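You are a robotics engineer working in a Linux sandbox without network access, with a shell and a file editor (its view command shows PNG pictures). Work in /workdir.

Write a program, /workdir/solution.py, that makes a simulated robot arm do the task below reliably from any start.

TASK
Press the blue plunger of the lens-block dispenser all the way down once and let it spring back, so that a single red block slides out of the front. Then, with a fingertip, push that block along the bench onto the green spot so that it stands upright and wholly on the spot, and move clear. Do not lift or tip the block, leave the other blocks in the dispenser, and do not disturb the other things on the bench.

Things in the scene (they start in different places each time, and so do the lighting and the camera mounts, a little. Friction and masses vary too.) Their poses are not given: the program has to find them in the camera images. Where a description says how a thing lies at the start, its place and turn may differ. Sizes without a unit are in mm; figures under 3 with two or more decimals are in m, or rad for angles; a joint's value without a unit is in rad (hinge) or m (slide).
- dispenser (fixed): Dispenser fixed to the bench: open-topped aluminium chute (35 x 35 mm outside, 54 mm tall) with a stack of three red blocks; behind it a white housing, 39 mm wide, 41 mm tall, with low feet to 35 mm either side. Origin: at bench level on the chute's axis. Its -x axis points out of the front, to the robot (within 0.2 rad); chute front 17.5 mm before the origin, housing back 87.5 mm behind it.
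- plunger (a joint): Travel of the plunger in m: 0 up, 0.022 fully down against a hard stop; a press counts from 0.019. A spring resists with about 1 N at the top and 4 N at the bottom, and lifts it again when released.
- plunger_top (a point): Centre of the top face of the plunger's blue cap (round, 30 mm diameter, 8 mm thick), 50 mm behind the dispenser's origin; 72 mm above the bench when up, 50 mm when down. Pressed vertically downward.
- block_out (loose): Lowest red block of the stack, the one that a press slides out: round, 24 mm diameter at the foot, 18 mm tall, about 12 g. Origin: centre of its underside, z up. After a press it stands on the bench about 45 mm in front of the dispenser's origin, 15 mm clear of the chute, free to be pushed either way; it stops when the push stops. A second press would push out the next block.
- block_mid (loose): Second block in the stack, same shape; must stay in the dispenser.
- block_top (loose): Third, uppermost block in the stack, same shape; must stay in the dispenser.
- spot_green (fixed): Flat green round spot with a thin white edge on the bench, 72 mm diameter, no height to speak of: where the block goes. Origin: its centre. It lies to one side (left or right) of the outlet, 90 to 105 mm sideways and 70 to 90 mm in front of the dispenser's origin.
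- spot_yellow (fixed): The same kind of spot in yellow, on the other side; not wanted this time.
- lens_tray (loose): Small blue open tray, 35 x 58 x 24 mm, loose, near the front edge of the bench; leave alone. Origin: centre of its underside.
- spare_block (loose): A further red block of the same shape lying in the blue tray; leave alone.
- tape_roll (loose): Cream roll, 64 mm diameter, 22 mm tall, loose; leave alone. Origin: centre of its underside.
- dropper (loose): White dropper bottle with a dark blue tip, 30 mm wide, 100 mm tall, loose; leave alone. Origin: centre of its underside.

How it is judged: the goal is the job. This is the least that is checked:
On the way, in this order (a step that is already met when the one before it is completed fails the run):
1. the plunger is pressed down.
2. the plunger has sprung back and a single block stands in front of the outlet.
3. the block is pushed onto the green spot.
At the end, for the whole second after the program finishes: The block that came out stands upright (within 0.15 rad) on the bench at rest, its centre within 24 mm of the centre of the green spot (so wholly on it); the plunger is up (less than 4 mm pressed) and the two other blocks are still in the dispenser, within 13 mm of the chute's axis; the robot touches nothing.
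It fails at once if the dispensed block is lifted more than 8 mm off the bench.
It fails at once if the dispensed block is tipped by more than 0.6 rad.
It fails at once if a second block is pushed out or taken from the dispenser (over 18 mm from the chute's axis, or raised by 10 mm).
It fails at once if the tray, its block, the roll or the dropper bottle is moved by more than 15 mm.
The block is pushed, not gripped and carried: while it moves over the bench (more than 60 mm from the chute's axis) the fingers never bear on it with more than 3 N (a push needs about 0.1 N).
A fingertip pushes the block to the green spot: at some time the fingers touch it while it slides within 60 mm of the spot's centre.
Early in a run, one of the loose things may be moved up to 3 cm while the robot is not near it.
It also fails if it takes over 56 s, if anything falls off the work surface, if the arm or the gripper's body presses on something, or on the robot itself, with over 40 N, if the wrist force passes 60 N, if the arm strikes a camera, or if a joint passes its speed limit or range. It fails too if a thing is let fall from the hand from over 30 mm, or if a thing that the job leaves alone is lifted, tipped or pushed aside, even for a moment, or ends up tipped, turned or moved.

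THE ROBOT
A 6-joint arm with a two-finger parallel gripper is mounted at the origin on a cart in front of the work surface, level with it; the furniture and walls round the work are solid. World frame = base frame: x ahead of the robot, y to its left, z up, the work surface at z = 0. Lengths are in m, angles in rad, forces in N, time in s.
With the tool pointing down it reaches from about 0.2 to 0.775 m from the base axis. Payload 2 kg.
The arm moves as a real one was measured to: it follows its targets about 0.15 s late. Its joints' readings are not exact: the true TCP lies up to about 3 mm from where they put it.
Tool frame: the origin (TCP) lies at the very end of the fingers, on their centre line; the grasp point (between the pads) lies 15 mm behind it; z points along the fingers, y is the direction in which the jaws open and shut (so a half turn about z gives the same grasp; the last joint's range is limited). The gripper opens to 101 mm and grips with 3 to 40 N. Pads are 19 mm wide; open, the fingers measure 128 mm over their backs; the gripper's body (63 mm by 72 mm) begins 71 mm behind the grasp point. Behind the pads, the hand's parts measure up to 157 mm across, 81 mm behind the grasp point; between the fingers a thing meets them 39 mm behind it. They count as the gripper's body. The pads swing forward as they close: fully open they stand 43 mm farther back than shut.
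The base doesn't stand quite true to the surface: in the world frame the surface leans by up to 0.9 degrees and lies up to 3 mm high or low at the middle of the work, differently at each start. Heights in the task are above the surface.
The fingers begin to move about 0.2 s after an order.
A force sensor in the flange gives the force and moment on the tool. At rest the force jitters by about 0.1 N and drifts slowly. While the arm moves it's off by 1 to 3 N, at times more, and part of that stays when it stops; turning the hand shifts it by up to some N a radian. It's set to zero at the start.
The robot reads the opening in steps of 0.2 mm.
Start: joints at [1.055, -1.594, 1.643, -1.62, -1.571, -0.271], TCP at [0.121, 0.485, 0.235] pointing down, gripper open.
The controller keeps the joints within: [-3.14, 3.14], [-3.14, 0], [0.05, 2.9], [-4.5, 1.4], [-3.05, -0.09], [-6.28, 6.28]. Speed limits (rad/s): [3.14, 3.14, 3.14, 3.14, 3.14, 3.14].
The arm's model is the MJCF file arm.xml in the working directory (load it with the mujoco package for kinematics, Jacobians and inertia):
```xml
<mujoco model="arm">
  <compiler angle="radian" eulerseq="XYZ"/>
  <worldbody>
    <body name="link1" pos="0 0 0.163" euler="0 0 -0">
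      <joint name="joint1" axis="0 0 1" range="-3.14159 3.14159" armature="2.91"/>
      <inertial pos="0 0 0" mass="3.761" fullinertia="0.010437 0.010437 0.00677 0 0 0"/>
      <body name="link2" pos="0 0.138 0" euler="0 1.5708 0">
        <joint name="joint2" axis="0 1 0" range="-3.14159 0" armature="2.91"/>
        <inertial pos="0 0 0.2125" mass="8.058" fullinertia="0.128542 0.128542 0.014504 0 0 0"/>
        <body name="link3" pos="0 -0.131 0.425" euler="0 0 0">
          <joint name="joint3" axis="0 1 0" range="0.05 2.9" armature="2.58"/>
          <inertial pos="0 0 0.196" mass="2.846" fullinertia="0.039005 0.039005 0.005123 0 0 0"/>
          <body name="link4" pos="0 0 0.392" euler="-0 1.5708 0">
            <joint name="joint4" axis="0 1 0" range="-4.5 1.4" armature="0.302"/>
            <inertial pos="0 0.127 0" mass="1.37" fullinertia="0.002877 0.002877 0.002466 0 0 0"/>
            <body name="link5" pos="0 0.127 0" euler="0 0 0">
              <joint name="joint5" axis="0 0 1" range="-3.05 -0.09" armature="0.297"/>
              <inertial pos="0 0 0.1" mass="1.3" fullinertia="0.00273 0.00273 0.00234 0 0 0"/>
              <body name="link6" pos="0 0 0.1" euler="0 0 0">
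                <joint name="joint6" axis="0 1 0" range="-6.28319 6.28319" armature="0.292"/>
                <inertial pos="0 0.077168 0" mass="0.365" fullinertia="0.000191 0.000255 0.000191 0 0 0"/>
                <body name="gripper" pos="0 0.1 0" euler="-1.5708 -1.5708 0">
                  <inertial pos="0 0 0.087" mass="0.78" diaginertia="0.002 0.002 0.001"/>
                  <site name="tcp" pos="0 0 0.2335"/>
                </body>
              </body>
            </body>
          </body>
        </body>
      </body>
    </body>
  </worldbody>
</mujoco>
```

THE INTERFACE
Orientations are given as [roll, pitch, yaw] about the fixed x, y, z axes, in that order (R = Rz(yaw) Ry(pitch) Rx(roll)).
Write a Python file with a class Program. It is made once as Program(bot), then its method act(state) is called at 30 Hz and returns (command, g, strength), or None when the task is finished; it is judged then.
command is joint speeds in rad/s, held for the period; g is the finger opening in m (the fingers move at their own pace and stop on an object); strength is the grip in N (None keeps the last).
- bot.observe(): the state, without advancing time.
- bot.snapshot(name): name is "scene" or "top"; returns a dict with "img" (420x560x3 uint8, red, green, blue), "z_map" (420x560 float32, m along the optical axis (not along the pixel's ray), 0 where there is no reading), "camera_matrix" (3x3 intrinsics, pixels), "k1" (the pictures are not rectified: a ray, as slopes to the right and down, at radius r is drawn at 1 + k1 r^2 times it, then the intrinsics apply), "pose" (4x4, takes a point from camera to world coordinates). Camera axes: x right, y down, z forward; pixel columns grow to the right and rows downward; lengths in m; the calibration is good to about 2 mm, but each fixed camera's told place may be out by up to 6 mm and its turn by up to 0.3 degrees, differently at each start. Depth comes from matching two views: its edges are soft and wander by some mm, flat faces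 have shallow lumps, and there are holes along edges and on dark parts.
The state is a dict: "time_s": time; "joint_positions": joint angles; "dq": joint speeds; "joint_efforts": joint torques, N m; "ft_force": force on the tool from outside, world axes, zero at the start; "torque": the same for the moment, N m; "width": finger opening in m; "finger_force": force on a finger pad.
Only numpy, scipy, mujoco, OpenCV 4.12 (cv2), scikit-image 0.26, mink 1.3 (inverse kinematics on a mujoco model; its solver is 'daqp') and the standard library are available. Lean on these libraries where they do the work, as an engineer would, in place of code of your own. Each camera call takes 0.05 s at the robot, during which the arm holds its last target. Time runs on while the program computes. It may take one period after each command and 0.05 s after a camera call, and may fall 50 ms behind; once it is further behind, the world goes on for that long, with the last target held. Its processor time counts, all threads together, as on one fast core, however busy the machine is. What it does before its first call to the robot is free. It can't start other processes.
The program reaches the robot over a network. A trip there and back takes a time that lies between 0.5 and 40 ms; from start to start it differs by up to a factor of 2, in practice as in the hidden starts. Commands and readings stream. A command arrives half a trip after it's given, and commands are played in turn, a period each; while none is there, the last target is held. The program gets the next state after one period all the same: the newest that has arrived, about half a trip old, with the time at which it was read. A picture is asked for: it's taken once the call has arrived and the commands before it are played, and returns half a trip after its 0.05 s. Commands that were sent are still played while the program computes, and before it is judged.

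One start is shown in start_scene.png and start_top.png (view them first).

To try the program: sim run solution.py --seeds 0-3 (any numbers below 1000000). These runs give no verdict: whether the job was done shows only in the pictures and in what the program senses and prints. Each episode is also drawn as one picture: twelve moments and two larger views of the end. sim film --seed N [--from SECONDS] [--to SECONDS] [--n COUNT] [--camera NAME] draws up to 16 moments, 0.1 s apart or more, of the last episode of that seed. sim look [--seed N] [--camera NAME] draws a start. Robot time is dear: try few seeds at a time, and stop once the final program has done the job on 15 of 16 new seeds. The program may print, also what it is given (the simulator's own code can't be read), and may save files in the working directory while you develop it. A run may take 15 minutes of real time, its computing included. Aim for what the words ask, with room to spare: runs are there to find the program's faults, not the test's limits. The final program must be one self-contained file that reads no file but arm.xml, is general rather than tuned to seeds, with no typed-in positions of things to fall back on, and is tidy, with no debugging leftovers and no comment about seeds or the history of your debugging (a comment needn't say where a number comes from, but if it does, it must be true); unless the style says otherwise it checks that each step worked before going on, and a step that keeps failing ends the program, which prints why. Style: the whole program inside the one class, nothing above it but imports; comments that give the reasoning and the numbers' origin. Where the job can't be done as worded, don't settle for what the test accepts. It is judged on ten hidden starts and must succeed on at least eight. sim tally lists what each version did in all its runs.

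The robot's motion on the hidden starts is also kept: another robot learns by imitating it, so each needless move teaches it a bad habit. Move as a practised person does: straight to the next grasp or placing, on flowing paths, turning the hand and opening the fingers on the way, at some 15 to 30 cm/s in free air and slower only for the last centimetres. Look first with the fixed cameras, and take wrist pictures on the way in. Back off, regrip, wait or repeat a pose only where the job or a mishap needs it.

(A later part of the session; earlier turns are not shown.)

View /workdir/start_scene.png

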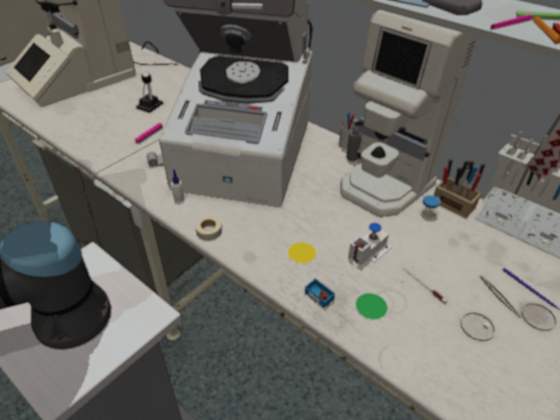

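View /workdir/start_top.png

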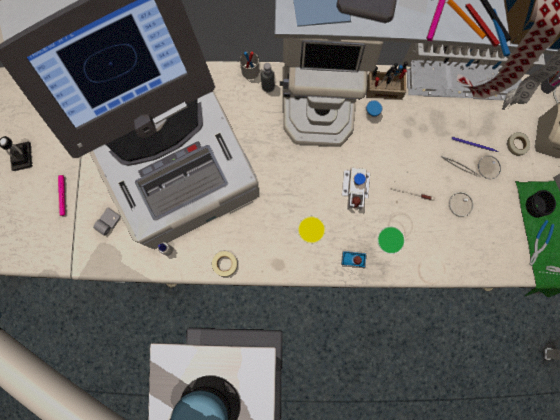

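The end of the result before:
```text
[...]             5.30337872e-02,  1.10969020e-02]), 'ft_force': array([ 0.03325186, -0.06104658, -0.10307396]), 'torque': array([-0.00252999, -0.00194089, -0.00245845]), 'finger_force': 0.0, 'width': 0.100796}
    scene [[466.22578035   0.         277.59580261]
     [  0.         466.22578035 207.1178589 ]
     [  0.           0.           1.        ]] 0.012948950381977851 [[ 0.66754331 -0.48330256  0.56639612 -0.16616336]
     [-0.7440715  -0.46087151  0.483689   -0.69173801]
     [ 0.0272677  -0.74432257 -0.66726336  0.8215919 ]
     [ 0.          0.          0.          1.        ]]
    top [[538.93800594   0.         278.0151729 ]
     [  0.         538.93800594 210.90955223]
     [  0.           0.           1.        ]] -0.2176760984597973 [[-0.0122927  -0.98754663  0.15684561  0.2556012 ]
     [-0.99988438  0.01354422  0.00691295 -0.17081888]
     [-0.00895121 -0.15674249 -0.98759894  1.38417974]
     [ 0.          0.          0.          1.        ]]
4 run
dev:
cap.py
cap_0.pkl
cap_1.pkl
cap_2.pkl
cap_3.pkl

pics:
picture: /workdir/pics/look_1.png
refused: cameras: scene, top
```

```bash
cd /workdir; cat > dev/v.py <<'E'
import pickle,numpy as np,cv2,glob
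def cloud(s):
    K=s['camera_matrix'];h,w=s['z_map'].shape
    u,v=np.meshgrid(np.arange(w),np.arange(h))
    d=np.stack([(u-K[0,2])/K[0,0],(v-K[1,2])/K[1,1]],-1);r=d.copy()
    for i in range(10): r=d/(1+s['k1']*(r**2).sum(-1,keepdims=True))
    ray=np.concatenate([r,np.ones((h,w,1))],-1)@s['pose'][:3,:3].T
    return s['pose'][:3,3]+ray*s['z_map'][...,None]
def proj(s,p):
    c=(np.asarray(p)-s['pose'][:3,3])@s['pose'][:3,:3];r=c[...,:2]/c[...,2:]
    r=r*(1+s['k1']*(r**2).sum(-1,keepdims=True));K=s['camera_matrix']
    return r*K[0,0]+K[:2,2]
if __name__=='__main__':
  rows=[]
  for i in range(4):
    d=pickle.load(open(f'dev/cap_{i}.pkl','rb'));row=[]
    for n in('top','scene'):
        s=d[n];P=cloud(s)
        hsv=cv2.cvtColor(s['img'],cv2.COLOR_RGB2HSV)
        u,v=proj(s,[0.52,-0.33,0]).astype(int)
        sl=np.s_[v-75:v+75,u-75:u+75]
        z=cv2.applyColorMap(np.clip((P[...,2]+.02)/.11*255,0,255).astype('u1'),cv2.COLORMAP_JET);z[s['z_map']==0]=0
        row+=[cv2.resize(a[sl],None,fx=3,fy=3,interpolation=cv2.INTER_NEAREST) for a in(s['img'][...,::-1],z)]
    rows.append(np.hstack(row))
  cv2.imwrite('pics/a.png',np.vstack(rows))
E
python dev/v.py
```

View /workdir/pics/a.png

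View /workdir/pics/look_1.png

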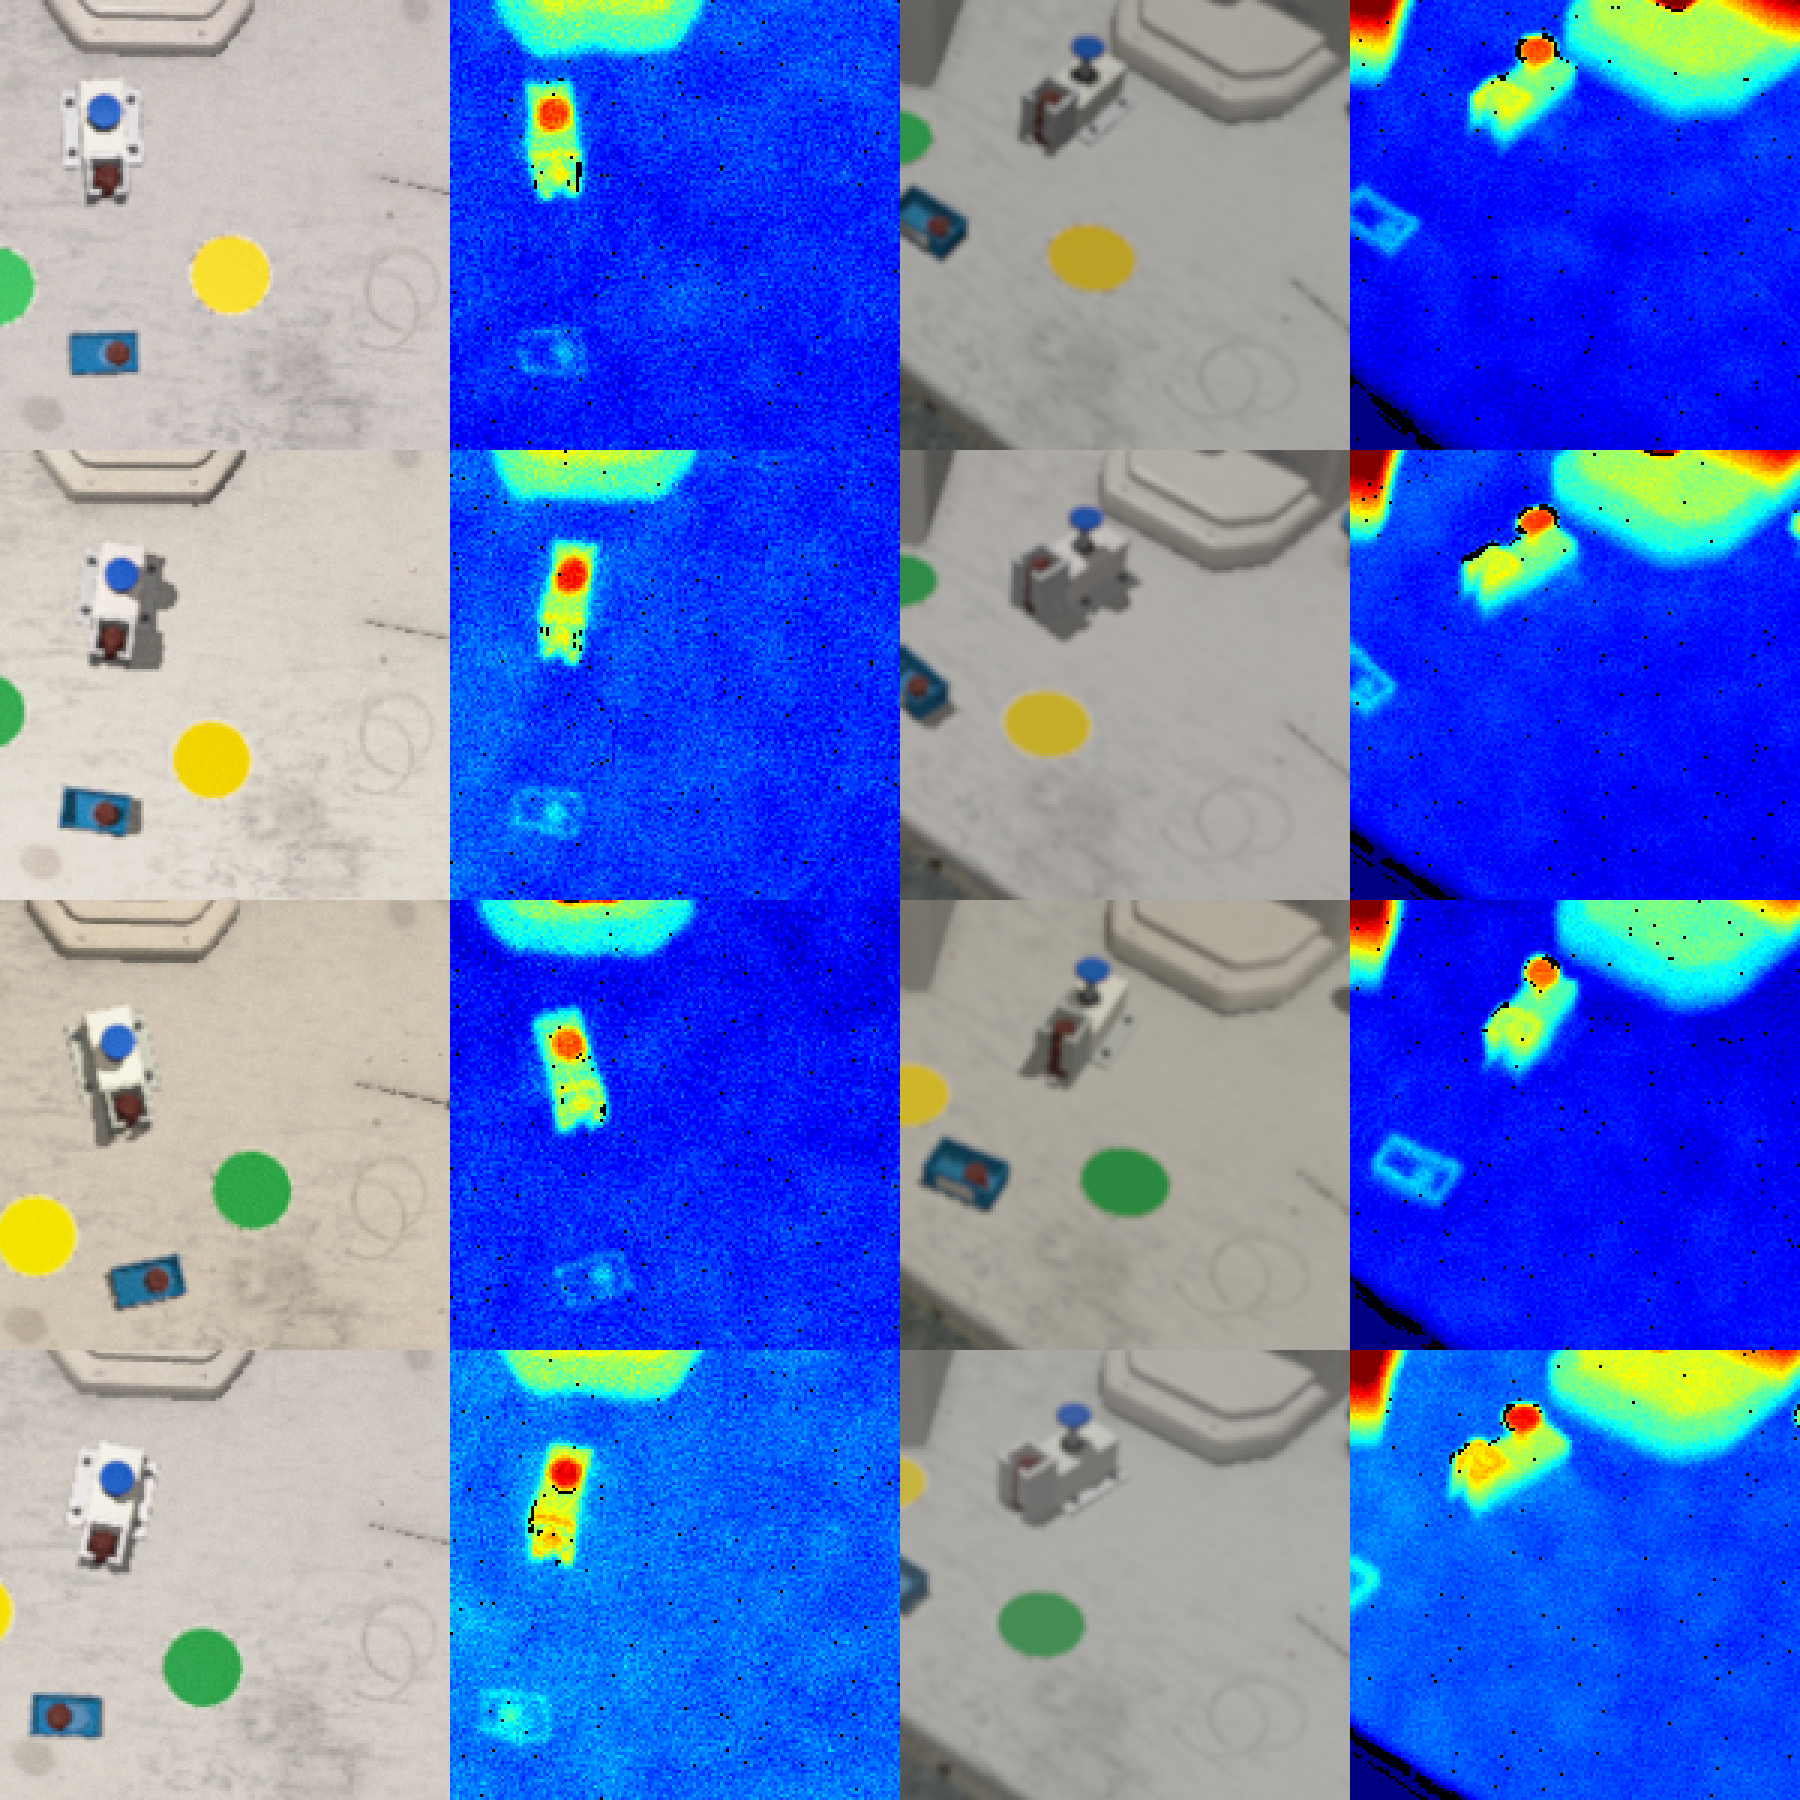

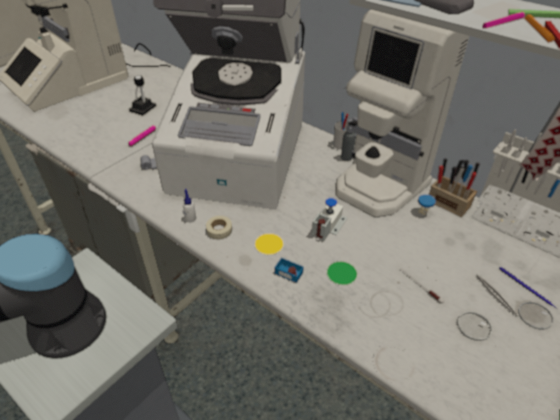

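```bash
cd /workdir; cat > dev/h.py <<'E'
import sys;sys.path.insert(0,'dev')
from v import *
import mujoco
ims=[]
for i in (0,2):
    d=pickle.load(open(f'dev/cap_{i}.pkl','rb'))
    H=np.full((220,300),-1.)
    for n in('top','scene'):
        P=cloud(d[n])[d[n]['z_map']>0]
        r=((0.95-P[:,0])/.005).astype(int);c=((0.8-P[:,1])/.005).astype(int)
        ok=(r>=0)&(r<220)&(c>=0)&(c<300)
        np.maximum.at(H,(r[ok],c[ok]),P[ok,2])
    z=cv2.applyColorMap(np.clip(H/.6*255,0,255).astype('u1'),cv2.COLORMAP_JET);z[H<-.05]=0
    z=cv2.resize(z,None,fx=4,fy=4,interpolation=0)
    for x in np.arange(0,.95,.1):
        y=int((.95-x)/.005*4);cv2.line(z,(0,y),(1200,y),(128,128,128));cv2.putText(z,f'{x:.1f}',(0,y),0,.5,(255,255,255))
    for x in np.arange(-.6,.8,.1):
        y=int((.8-x)/.005*4);cv2.line(z,(y,0),(y,880),(128,128,128));cv2.putText(z,f'{x:.1f}',(y,12),0,.5,(255,255,255))
    ims.append(z)
cv2.imwrite('pics/a.png',np.vstack(ims))
for i in range(4):
    d=pickle.load(open(f'dev/cap_{i}.pkl','rb'))
    for n in('top','scene'):
        s=d[n];P=cloud(s);hsv=cv2.cvtColor(s['img'],cv2.COLOR_RGB2HSV)
        for nm,(a,b) in dict(blue=(100,125),green=(55,80),yel=(20,32),red=(170,10)).items():
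            h=hsv[...,0];m=((h>=a)&(h<=b) if a<b else (h>=a)|(h<=b))&(hsv[...,1]>90)&(s['z_map']>0)&(hsv[...,2]>30)
            k,l,st,ce=cv2.connectedComponentsWithStats(m.astype('u1'))
            for j in range(1,k):
                p=np.median(P[l==j],0)
                if st[j,4]>20 and .3<p[0]<.7 and -.5<p[1]<.1 and p[2]<.1:print(i,n,nm,st[j,4],p.round(4),np.median(hsv[l==j],0))
m=mujoco.MjModel.from_xml_path('arm.xml');D=mujoco.MjData(m);D.qpos[:]=d['state']['joint_positions'];mujoco.mj_kinematics(m,D);print(D.site_xpos,D.site_xmat.reshape(3,3),D.xpos)
E
python dev/h.py
```

View /workdir/pics/a.png

```text
0 top blue 98 [ 0.6063 -0.2214  0.0669] [109.  187.5 199. ]
0 top blue 233 [ 0.4111 -0.2148  0.002 ] [102. 190. 165.]
0 top blue 33 [0.3622 0.0955 0.07  ] [121. 164.  81.]
0 top green 507 [ 0.4706 -0.1271 -0.001 ] [ 68. 167. 198.]
0 top yel 536 [ 4.782e-01 -3.314e-01 -2.000e-04] [ 26. 205. 248.]
0 top red 55 [ 0.5558 -0.224   0.0416] [  3. 135.  95.]
0 top red 35 [ 0.4085 -0.2321  0.0111] [  3. 126. 107.]
0 scene blue 61 [ 0.6069 -0.216   0.0667] [109. 199. 148.]
0 scene blue 272 [ 0.4156 -0.2063  0.0075] [101.  181.5  85. ]
0 scene green 352 [ 0.4721 -0.1202 -0.0044] [ 68. 173. 146.]
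0 scene yel 510 [ 0.4769 -0.3263 -0.0029] [ 25. 203. 187.]
1 top blue 95 [ 0.5988 -0.236   0.071 ] [110. 203. 199.]
1 top blue 217 [ 0.4074 -0.2028  0.0072] [101. 191. 146.]
1 top blue 32 [0.3674 0.0741 0.08  ] [121.  152.   57.5]
1 top green 490 [ 0.4961 -0.1166  0.0044] [ 67. 171. 172.]
1 top yel 529 [ 0.4483 -0.3115  0.0005] [ 26. 255. 242.]
1 top red 58 [ 0.548  -0.2273  0.0405] [  4.  139.5  91. ]
1 top red 36 [ 0.4021 -0.2175  0.016 ] [  4.  134.5 105. ]
1 scene blue 40 [0.3593 0.0775 0.0726] [121. 147.  69.]
1 scene blue 58 [ 0.5907 -0.2328  0.0682] [109.  196.5 161. ]
1 scene blue 267 [ 0.4037 -0.1981  0.0104] [101. 184.  87.]
1 scene green 319 [ 4.892e-01 -1.129e-01  2.000e-04] [ 68. 163. 139.]
1 scene yel 493 [ 0.4407 -0.3075 -0.0025] [ 26. 201. 197.]
2 top blue 99 [ 0.5833 -0.2344  0.0632] [108. 199. 202.]
2 top blue 188 [ 0.3895 -0.2535  0.0034] [100.  184.  136.5]
2 top blue 36 [0.37   0.0428 0.078 ] [121.  158.5  79. ]
2 top green 519 [ 0.4676 -0.3505 -0.002 ] [ 66. 181. 165.]
2 top yel 592 [ 0.4303 -0.1635 -0.0013] [ 28. 255. 244.]
2 top red 62 [ 0.5321 -0.2434  0.0406] [  4.  143.5  89. ]
2 top red 35 [ 0.3908 -0.2653  0.0091] [  4. 139. 103.]
2 scene blue 33 [0.3759 0.0385 0.0646] [121. 149.  82.]
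2 scene blue 62 [ 0.593  -0.2383  0.0641] [108. 198. 161.]
2 scene blue 207 [ 0.4003 -0.262   0.0096] [100. 170.  93.]
2 scene green 494 [ 0.4769 -0.3553 -0.0053] [ 67. 173. 137.]
2 scene yel 465 [ 0.4401 -0.1678 -0.0041] [ 25. 202. 206.]
2 scene red 55 [ 0.5352 -0.2484  0.0344] [  4. 127.  60.]
2 scene red 25 [ 0.3999 -0.2717  0.0124] [  4. 133.  90.]
3 top blue 92 [ 0.591  -0.2304  0.0731] [109. 209. 198.]
3 top blue 225 [ 0.3992 -0.1943  0.0142] [102. 173. 157.]
3 top blue 38 [0.3897 0.0973 0.0794] [121.5 158.   75. ]
3 top green 518 [ 0.4397 -0.305   0.0073] [ 67. 179. 164.]
3 top yel 555 [ 0.4883 -0.1078  0.0091] [ 27. 251. 246.]
3 top red 59 [ 0.5369 -0.218   0.0495] [  3. 136.  87.]
3 top red 38 [ 0.3959 -0.1817  0.0245] [  4.  133.  103.5]
3 scene blue 64 [ 0.5839 -0.2303  0.0737] [110. 160. 163.]
3 scene blue 188 [ 0.3947 -0.1993  0.0208] [103. 101.  99.]
3 scene green 445 [ 0.4357 -0.3067  0.003 ] [ 66. 128. 141.]
3 scene yel 367 [ 0.4825 -0.1098  0.0072] [ 26. 170. 198.]
[[0.12117343 0.48508702 0.23498873]] [[ 2.42366807e-01  9.70184689e-01  4.94574045e-06]
 [ 9.70184689e-01 -2.42366807e-01 -5.89773747e-06]
 [-4.52321127e-06  6.22769747e-06 -1.00000000e+00]] [[ 0.          0.          0.        ]
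 [ 0.          0.          0.163     ]
 [-0.12002526  0.0681024   0.163     ]
 [-0.0109327  -0.00508352  0.58788661]
 [ 0.1822806   0.33544013  0.5684891 ]
 [ 0.07182257  0.39811407  0.5684891 ]
 [ 0.12117213  0.4850889   0.56848873]
 [ 0.12117227  0.4850884   0.46848873]]
```

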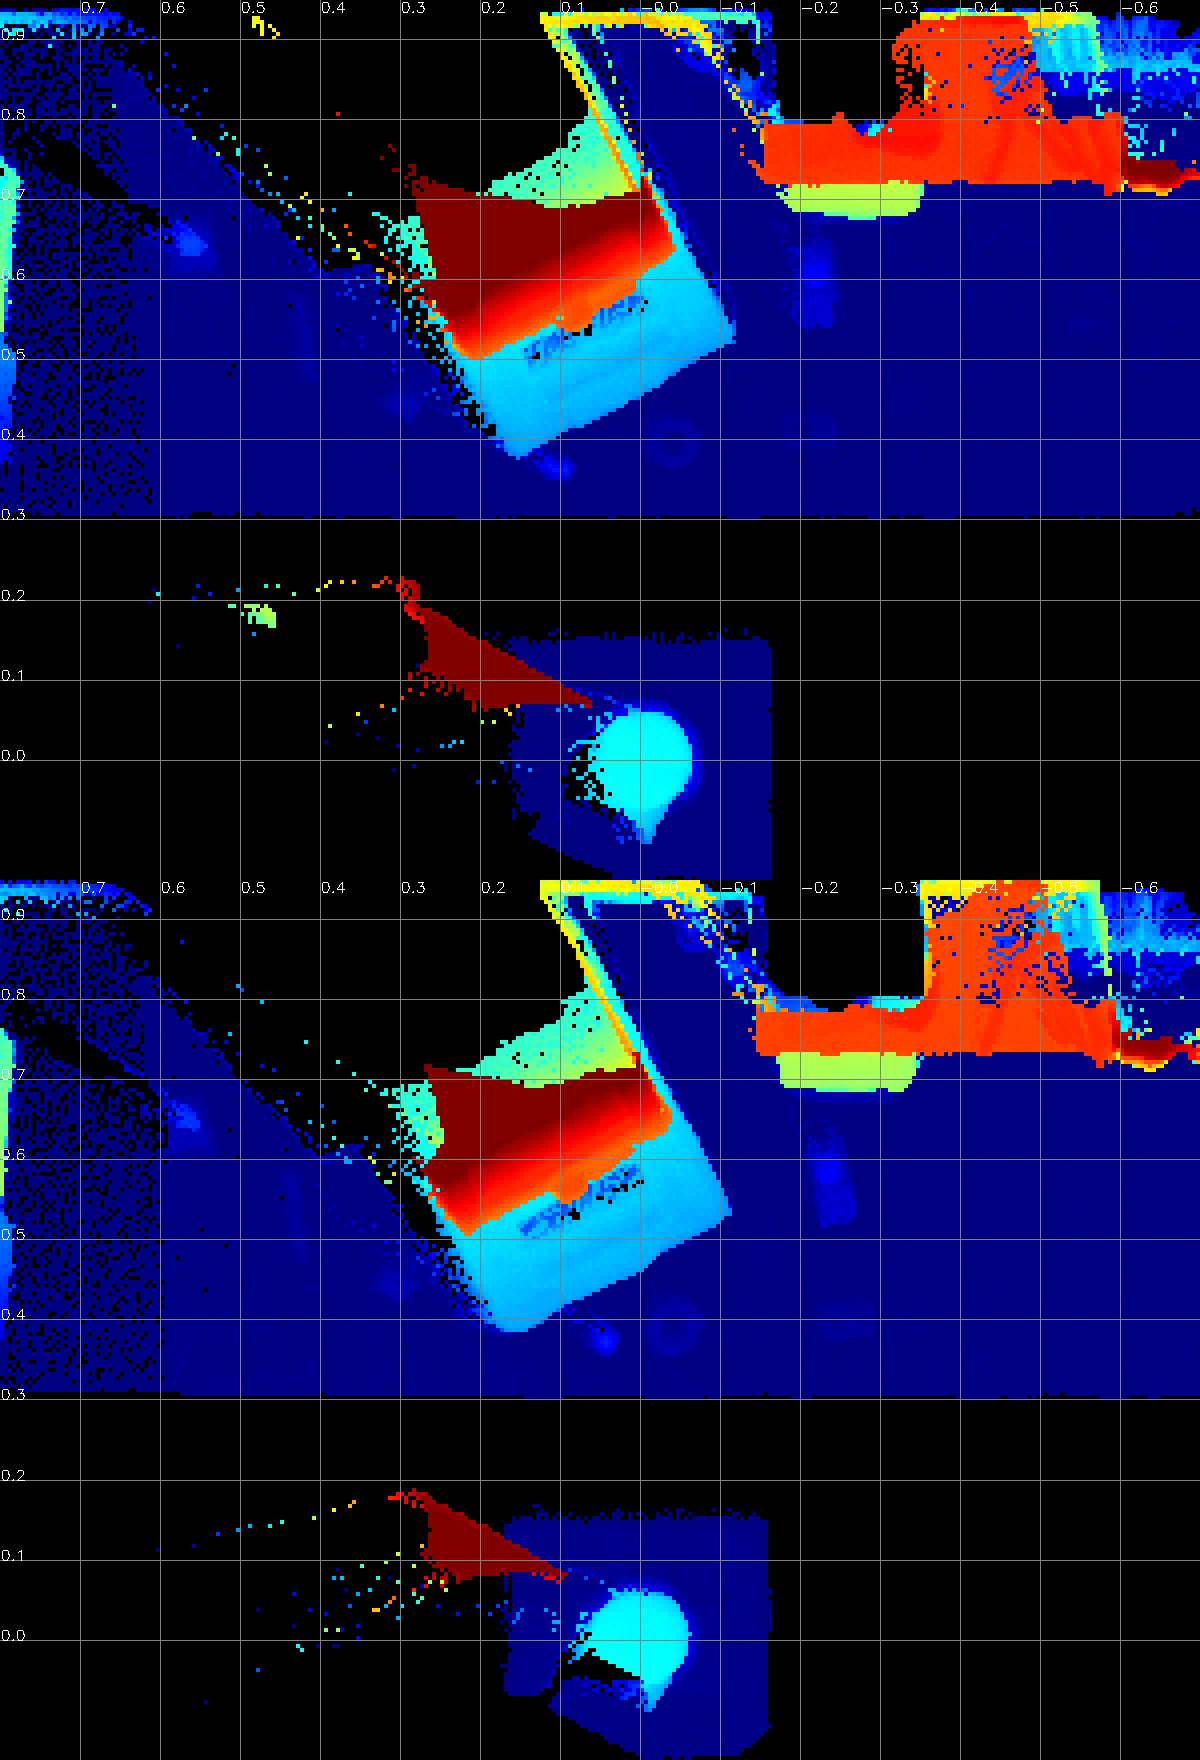

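```bash
cd /workdir; cat > dev/probe.py <<'E'
import numpy as np, pickle, cv2, mujoco, mink
from scipy.interpolate import CubicSpline
class Program:
    def __init__(s, bot):
        s.bot=bot; s.m=mujoco.MjModel.from_xml_path('arm.xml'); s.c=mink.Configuration(s.m); s.d=mujoco.MjData(s.m)
        s.t=mink.FrameTask('tcp','site',1.,1.); s.log=[]; s.pics=[]; s.gen=s.run(); s.g=0
    def fk(s,q):
        s.d.qpos[:]=q; mujoco.mj_kinematics(s.m,s.d); return s.d.site_xpos[0].copy(), s.d.site_xmat[0].reshape(3,3).copy()
    def step(s,p,yaw):
        R=np.array([[np.cos(yaw),np.sin(yaw),0],[np.sin(yaw),-np.cos(yaw),0],[0,0,-1]])
        s.t.set_target(mink.SE3.from_rotation_and_translation(mink.SO3.from_matrix(R),p)); q=s.c.q.copy()
        for i in range(2): s.c.integrate_inplace(mink.solve_ik(s.c,[s.t],1.,'daqp',1e-8),1.)
        s.p=np.array(p);s.yaw=yaw
        return (s.c.q-q)*30,s.g,20
    def move(s,pts,yaw,T):
        P=np.array([s.p]+pts);u=np.r_[0,np.cumsum(np.linalg.norm(np.diff(P,axis=0),axis=1)+1e-9)];sp=CubicSpline(u/u[-1],P,bc_type='natural');y0=s.yaw
        for t in np.linspace(0,1,int(T*30)+1)[1:]:
            a=t*t*(3-2*t); yield s.step(sp(a),y0+(yaw-y0)*a)
    def wait(s,n):
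        for i in range(n): yield s.step(s.p,s.yaw)
    def snap(s):
        d={n:s.bot.snapshot(n) for n in('scene','top')};d['tcp']=s.fk(s.bot.observe()['joint_positions']);s.pics.append(d);return d
    def blob(s,c,lo,hi):
        K=c['camera_matrix'];hsv=cv2.cvtColor(c['img'],cv2.COLOR_RGB2HSV)
        k,l,st,ce=cv2.connectedComponentsWithStats((cv2.inRange(hsv,lo,hi)>0).astype('u1'));o=[]
        for j in range(1,k):
            if st[j,4]<40: continue
            d=(ce[j]-K[:2,2])/K[0,0];r=d
            for i in range(8): r=d/(1+c['k1']*r@r) if 0 else d/(1+c['k1']*(r@r))
            o.append(c['pose'][:3,3]+c['pose'][:3,:3]@np.r_[r,1]*np.median(c['z_map'][l==j]))
        return o
    def run(s):
        s.c.update(s.st['joint_positions']);s.p,R=s.fk(s.st['joint_positions']);s.yaw=np.arctan2(R[1,0],R[0,0])
        d=s.snap()
        cap=np.mean([[p for p in s.blob(d[n],(106,130,100),(114,255,255)) if .055<p[2]<.085 and p[0]<.68][0] for n in('top','scene')],0);print(cap)
        yield from s.move([[.29,.1,.24],[.44,-.19,.21],[cap[0],cap[1],.10]],0.,4.5)
        yield from s.wait(15);s.snap()
        yield from s.move([[cap[0],cap[1],.08]],0.,.6)
        f0=s.st['ft_force'][2]
        while s.st['ft_force'][2]-f0<8 and s.p[2]>.035: yield s.step(s.p-[0,0,.012/30],0.)
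        yield from s.move([[cap[0],cap[1],.1]],0.,1.)
        yield from s.wait(10);s.snap()
        yield from s.move([[cap[0]-.08,cap[1]-.1,.1]],0.,1.)
        yield from s.wait(10);s.snap()
        yield from s.move([[cap[0]-.13,cap[1]-.14,.03]],-.9,1.2)
        yield from s.wait(10);s.snap()
        yield from s.move([[cap[0]-.13,cap[1]-.14,.03]],.67,1.2)
        yield from s.wait(10);s.snap()
        pickle.dump((s.log,s.pics),open('/workdir/dev/probe.pkl','wb'))
    def act(s,st):
        s.st=st;r=next(s.gen,None)
        s.log.append(np.r_[st['time_s'],s.p,s.fk(st['joint_positions'])[0],st['ft_force'],st['width'],st['torque']]);return r
E
sim run dev/probe.py --seeds 1; ls pics
```

```text
seed 1: ran (16.14 s)
  peaks (forces smoothed over 0.04 s; joint_speed as a share of its limit): {'wrist_N': 20.58, 'joint_speed': 0.61}
  printed:
    [ 0.58826541 -0.23683286  0.06452751]
seed 1 drawn, picture: /workdir/pics/film_5_1.png
1 run
a.png
film_5_1.png
look_1.png
```

```bash
cd /workdir; cat > dev/p2.py <<'E'
import sys;sys.path.insert(0,'dev')
from v import *
log,pics=pickle.load(open('dev/probe.pkl','rb'));L=np.array(log)
np.set_printoptions(precision=4,suppress=True,linewidth=200)
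print(L[:150:10,:11]);print(L[165:280:1,[0,3,6,7,8,9]])
rows=[]
for d in pics[1:]:
    row=[]
    for n in('scene','top'):
        s=d[n];P=cloud(s)
        uv=proj(s,d['tcp'][0]);u,v=uv.astype(int)
        sl=np.s_[v-55:v+35,u-45:u+45]
        z=cv2.applyColorMap(np.clip((P[...,2]+.02)/.2*255,0,255).astype('u1'),cv2.COLORMAP_JET);z[s['z_map']==0]=0
        for a in(s['img'][...,::-1],z):
            a=cv2.resize(a[sl],None,fx=5,fy=5,interpolation=cv2.INTER_NEAREST);cv2.circle(a,tuple(((uv-[u-45,v-55]+.5)*5).astype(int)),3,(255,0,255),-1);row.append(a)
    rows.append(np.hstack(row))
cv2.imwrite('pics/a.png',np.vstack(rows))
E
python dev/p2.py
```

View /workdir/pics/a.png

View /workdir/pics/film_5_1.png

```text
[[ 0.      0.1212  0.485   0.235   0.1212  0.4851  0.235   0.      0.      0.      0.1008]
 [ 0.4333  0.1285  0.4698  0.2349  0.1235  0.4802  0.2349 -0.3812  0.8405 -0.0989  0.0917]
 [ 0.7667  0.1465  0.4322  0.2348  0.136   0.4544  0.2349 -0.1355  1.2048 -0.3247  0.0442]
 [ 1.1     0.1732  0.3758  0.2347  0.1584  0.4078  0.2349 -1.4214  0.4499 -0.1884  0.0009]
 [ 1.4333  0.2065  0.3034  0.2351  0.1887  0.3438  0.235   0.7727  1.2971 -1.1777 -0.    ]
 [ 1.7667  0.2439  0.2173  0.2363  0.2244  0.2649  0.2357 -2.1222  0.6296  0.1158 -0.    ]
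 [ 2.1     0.283   0.1189  0.2392  0.2631  0.1732  0.2376 -1.7801  0.2673 -0.0725 -0.    ]
 [ 2.4333  0.3219  0.0118  0.2434  0.3022  0.0705  0.2414 -2.9558 -1.2061 -0.0989 -0.    ]
 [ 2.7667  0.3639 -0.0887  0.2413  0.3418 -0.0353  0.2438 -3.6759 -0.0976  0.846  -0.    ]
 [ 3.1     0.413  -0.1648  0.2246  0.3863 -0.1262  0.2357 -3.6407 -0.5854  0.0598 -0.    ]
 [ 3.4333  0.469  -0.2075  0.1912  0.4385 -0.1875  0.211  -3.5692 -0.6241  0.9752 -0.    ]
 [ 3.7667  0.5232 -0.2257  0.1513  0.4947 -0.2175  0.173  -4.1244  0.3828 -0.1738 -0.    ]
 [ 4.1     0.5646 -0.2333  0.1188  0.5438 -0.2299  0.1353 -4.8768  0.185  -0.0691 -0.    ]
 [ 4.4333  0.5862 -0.2365  0.1016  0.5766 -0.2351  0.1092 -4.565  -0.0581  0.3658 -0.    ]
 [ 4.7667  0.5883 -0.2368  0.1     0.5878 -0.2367  0.1003 -4.7651  0.6332  0.1953 -0.    ]]
[[  5.7      0.0807   0.0874  -4.7439   0.0571   0.1941]
 [  5.7333   0.0802   0.086   -4.7358   0.646    0.5187]
 [  5.7667   0.08     0.0846  -4.6793   0.3024   0.2923]
 [  5.8      0.0796   0.0834  -4.4184   0.1282   0.2049]
 [  5.8333   0.0792   0.0824  -4.5019   0.1568   0.249 ]
 [  5.8667   0.0788   0.0816  -4.3633   0.2169   0.3293]
 [  5.9      0.0784   0.081   -4.8213   0.4542   0.3465]
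 [  5.9333   0.078    0.0804  -4.6288   0.3105   0.3235]
 [  5.9667   0.0776   0.0799  -5.1559   0.3818   0.4035]
 [  6.       0.0772   0.0795  -5.287   -0.0981   0.6444]
 [  6.0333   0.0768   0.079   -4.7764  -0.0744   0.7924]
 [  6.0667   0.0764   0.0786  -4.441    0.141    0.6097]
 [  6.1      0.076    0.0782  -4.6903   0.4112   0.6725]
 [  6.1333   0.0756   0.0778  -4.408    0.4738   0.3859]
 [  6.1667   0.0752   0.0774  -4.7259   0.0403   0.3765]
 [  6.2      0.0748   0.077   -4.8921   0.5644   0.6101]
 [  6.2333   0.0744   0.0766  -4.7314   0.5483   0.3477]
 [  6.2667   0.074    0.0762  -4.932    0.4117   0.58  ]
 [  6.3      0.0736   0.0758  -4.7051   0.2867   0.2564]
 [  6.3333   0.0732   0.0754  -5.0064   0.5749   0.2422]
 [  6.3667   0.0728   0.075   -4.951    0.1444   0.1435]
 [  6.4      0.0724   0.0746  -4.8531   0.3893   0.6821]
 [  6.4333   0.072    0.0742  -4.4536   0.7162   0.6322]
 [  6.4667   0.0716   0.0738  -4.5999   0.3741   0.2674]
 [  6.5      0.0712   0.0734  -4.4216   0.0418   0.3754]
 [  6.5333   0.0708   0.073   -4.4956   0.3216   0.3679]
 [  6.5667   0.0704   0.0726  -4.4044   0.5387   0.4203]
 [  6.6      0.07     0.0722  -4.2999   0.4238   0.2719]
 [  6.6333   0.0696   0.0718  -4.2817   0.3056   0.5174]
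 [  6.6667   0.0692   0.0714  -4.5943   0.184    0.9289]
 [  6.7      0.0688   0.071   -4.8163  -0.0741   0.6719]
 [  6.7333   0.0684   0.0706  -4.7131  -0.0131   0.712 ]
 [  6.7667   0.068    0.0702  -4.5304   0.0546   0.7345]
 [  6.8      0.0676   0.0698  -4.5815   0.4218   0.069 ]
 [  6.8333   0.0672   0.0694  -4.7536   0.4703   1.721 ]
 [  6.8667   0.0668   0.069   -4.7887   0.7649   1.5106]
 [  6.9      0.0664   0.0686  -4.9902   0.5585   1.4959]
 [  6.9333   0.066    0.0682  -5.3406   0.7566   1.8765]
 [  6.9667   0.0656   0.0679  -5.1395   0.7142   2.3701]
 [  7.       0.0652   0.0675  -5.0879   0.6082   2.1272]
 [  7.0333   0.0648   0.0671  -4.96     0.5671   2.0267]
 [  7.0667   0.0644   0.0667  -5.1633   0.3939   2.2187]
 [  7.1      0.064    0.0663  -5.5439   0.4966   2.3222]
 [  7.1333   0.0636   0.0659  -5.7307   0.7432   2.7189]
 [  7.1667   0.0632   0.0655  -5.7597   0.6919   2.3047]
 [  7.2      0.0628   0.0651  -5.9318   0.4968   2.3919]
 [  7.2333   0.0624   0.0647  -5.7217   0.3597   2.3789]
 [  7.2667   0.062    0.0643  -5.7887   0.348    2.5539]
 [  7.3      0.0616   0.0639  -6.033    0.3524   2.3474]
 [  7.3333   0.0612   0.0635  -6.0968   0.6281   2.7479]
 [  7.3667   0.0608   0.0631  -6.2381   0.4892   3.0478]
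 [  7.4      0.0604   0.0627  -5.9136   0.4463   2.8116]
 [  7.4333   0.06     0.0623  -5.9818   0.7186   3.0098]
 [  7.4667   0.0596   0.0619  -6.1463   0.4735   3.1518]
 [  7.5      0.0592   0.0615  -6.2894   0.7775   3.064 ]
 [  7.5333   0.0588   0.0611  -6.3636   0.6816   2.5526]
 [  7.5667   0.0584   0.0607  -6.5761   0.6884   2.8395]
 [  7.6      0.058    0.0603  -6.2197   0.8494   2.8517]
 [  7.6333   0.0576   0.0599  -6.2549   0.8576   2.8625]
 [  7.6667   0.0572   0.0595  -6.2477   0.3678   2.9776]
 [  7.7      0.0568   0.0591  -6.195    0.5502   3.1196]
 [  7.7333   0.0564   0.0587  -6.3347   0.7622   3.4119]
 [  7.7667   0.056    0.0583  -6.2975   0.6404   3.4977]
 [  7.8      0.0556   0.0579  -6.5889   0.7008   3.7736]
 [  7.8333   0.0552   0.0575  -6.6956   0.8665   3.4297]
 [  7.8667   0.0548   0.0571  -6.6001   0.7895   3.2552]
 [  7.9      0.0544   0.0567  -6.5861   0.7277   3.2722]
 [  7.9333   0.054    0.0563  -6.6005   0.6197   3.5373]
 [  7.9667   0.0536   0.0559  -6.2692   0.6654   3.5161]
 [  8.       0.0532   0.0555  -6.6771   0.864    3.7755]
 [  8.0333   0.0528   0.0551  -6.7905   0.791    3.5431]
 [  8.0667   0.0524   0.0547  -7.0185   1.2247   3.5703]
 [  8.1      0.052    0.0543  -7.0272   0.8528   3.8255]
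 [  8.1333   0.0516   0.0539  -6.8284   1.027    3.695 ]
 [  8.1667   0.0512   0.0535  -6.8313   0.9285   3.7133]
 [  8.2      0.0508   0.0531  -6.8727   1.2957   3.5672]
 [  8.2333   0.0504   0.0527  -7.0697   1.3024   3.4869]
 [  8.2667   0.05     0.0523  -7.4086   0.9715   3.5521]
 [  8.3      0.0496   0.0519  -7.461    1.0156   4.1399]
 [  8.3333   0.0492   0.0515  -7.2883   0.8143   3.9143]
 [  8.3667   0.0488   0.0511  -7.6571   0.7989   4.2459]
 [  8.4      0.0484   0.0507  -7.2135   0.9417   4.0997]
 [  8.4333   0.048    0.0503  -7.4197   1.2117   3.8357]
 [  8.4667   0.0476   0.0499  -7.494    0.931    3.9062]
 [  8.5      0.0472   0.0495  -7.3337   1.0391   4.151 ]
 [  8.5333   0.0468   0.0491  -7.8166   1.0141   4.1921]
 [  8.5667   0.0464   0.0487  -7.8756   1.0261   4.0859]
 [  8.6      0.046    0.0483  -7.9475   1.414    4.058 ]
 [  8.6333   0.0456   0.0479  -8.0021   1.2454   4.4335]
 [  8.6667   0.0452   0.0475  -8.1201   1.2071   4.2675]
 [  8.7      0.0454   0.0472  -9.8667   1.9144  10.6777]
 [  8.7333   0.0459   0.047  -12.1111   3.3943  15.3205]
 [  8.7667   0.0467   0.0469 -13.6613   4.1697  18.9729]
 [  8.8      0.0479   0.0469 -14.5783   4.6948  19.7143]
 [  8.8333   0.0493   0.0469 -13.8888   4.3235  18.0605]
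 [  8.8667   0.0509   0.0471 -12.292    3.3421  13.1533]
 [  8.9      0.0528   0.0473  -9.1802   1.8152   5.6368]
 [  8.9333   0.0548   0.0477  -7.5794   0.7626   2.8206]
 [  8.9667   0.057    0.0485  -7.102    0.6022   2.7135]
 [  9.       0.0594   0.0497  -6.8179   0.5603   2.3029]
 [  9.0333   0.0619   0.0511  -6.4483   0.3689   1.8229]
 [  9.0667   0.0645   0.0528  -6.3705   0.6957   1.7671]
 [  9.1      0.0672   0.0547  -6.3999   0.3321   1.4487]
 [  9.1333   0.0699   0.0568  -6.2571   0.6684   1.5468]
 [  9.1667   0.0726   0.059   -5.9378   0.4569   0.9569]
 [  9.2      0.0753   0.0614  -5.2681   0.8443   1.1768]
 [  9.2333   0.078    0.0638  -5.0454   0.7118   0.7361]
 [  9.2667   0.0807   0.0664  -5.1193   0.8632  -0.0766]
 [  9.3      0.0833   0.069   -4.5955   0.9789   0.2022]
 [  9.3333   0.0858   0.0716  -4.6039   0.1187  -0.2986]
 [  9.3667   0.0882   0.0743  -4.5426  -0.2911  -0.3809]
 [  9.4      0.0904   0.0769  -4.8206   0.4524  -0.9754]
 [  9.4333   0.0924   0.0795  -4.4811   0.3089  -0.1985]
 [  9.4667   0.0943   0.0821  -4.599    0.5006  -0.5519]
 [  9.5      0.0959   0.0845  -4.574    0.2597  -0.6349]]
```

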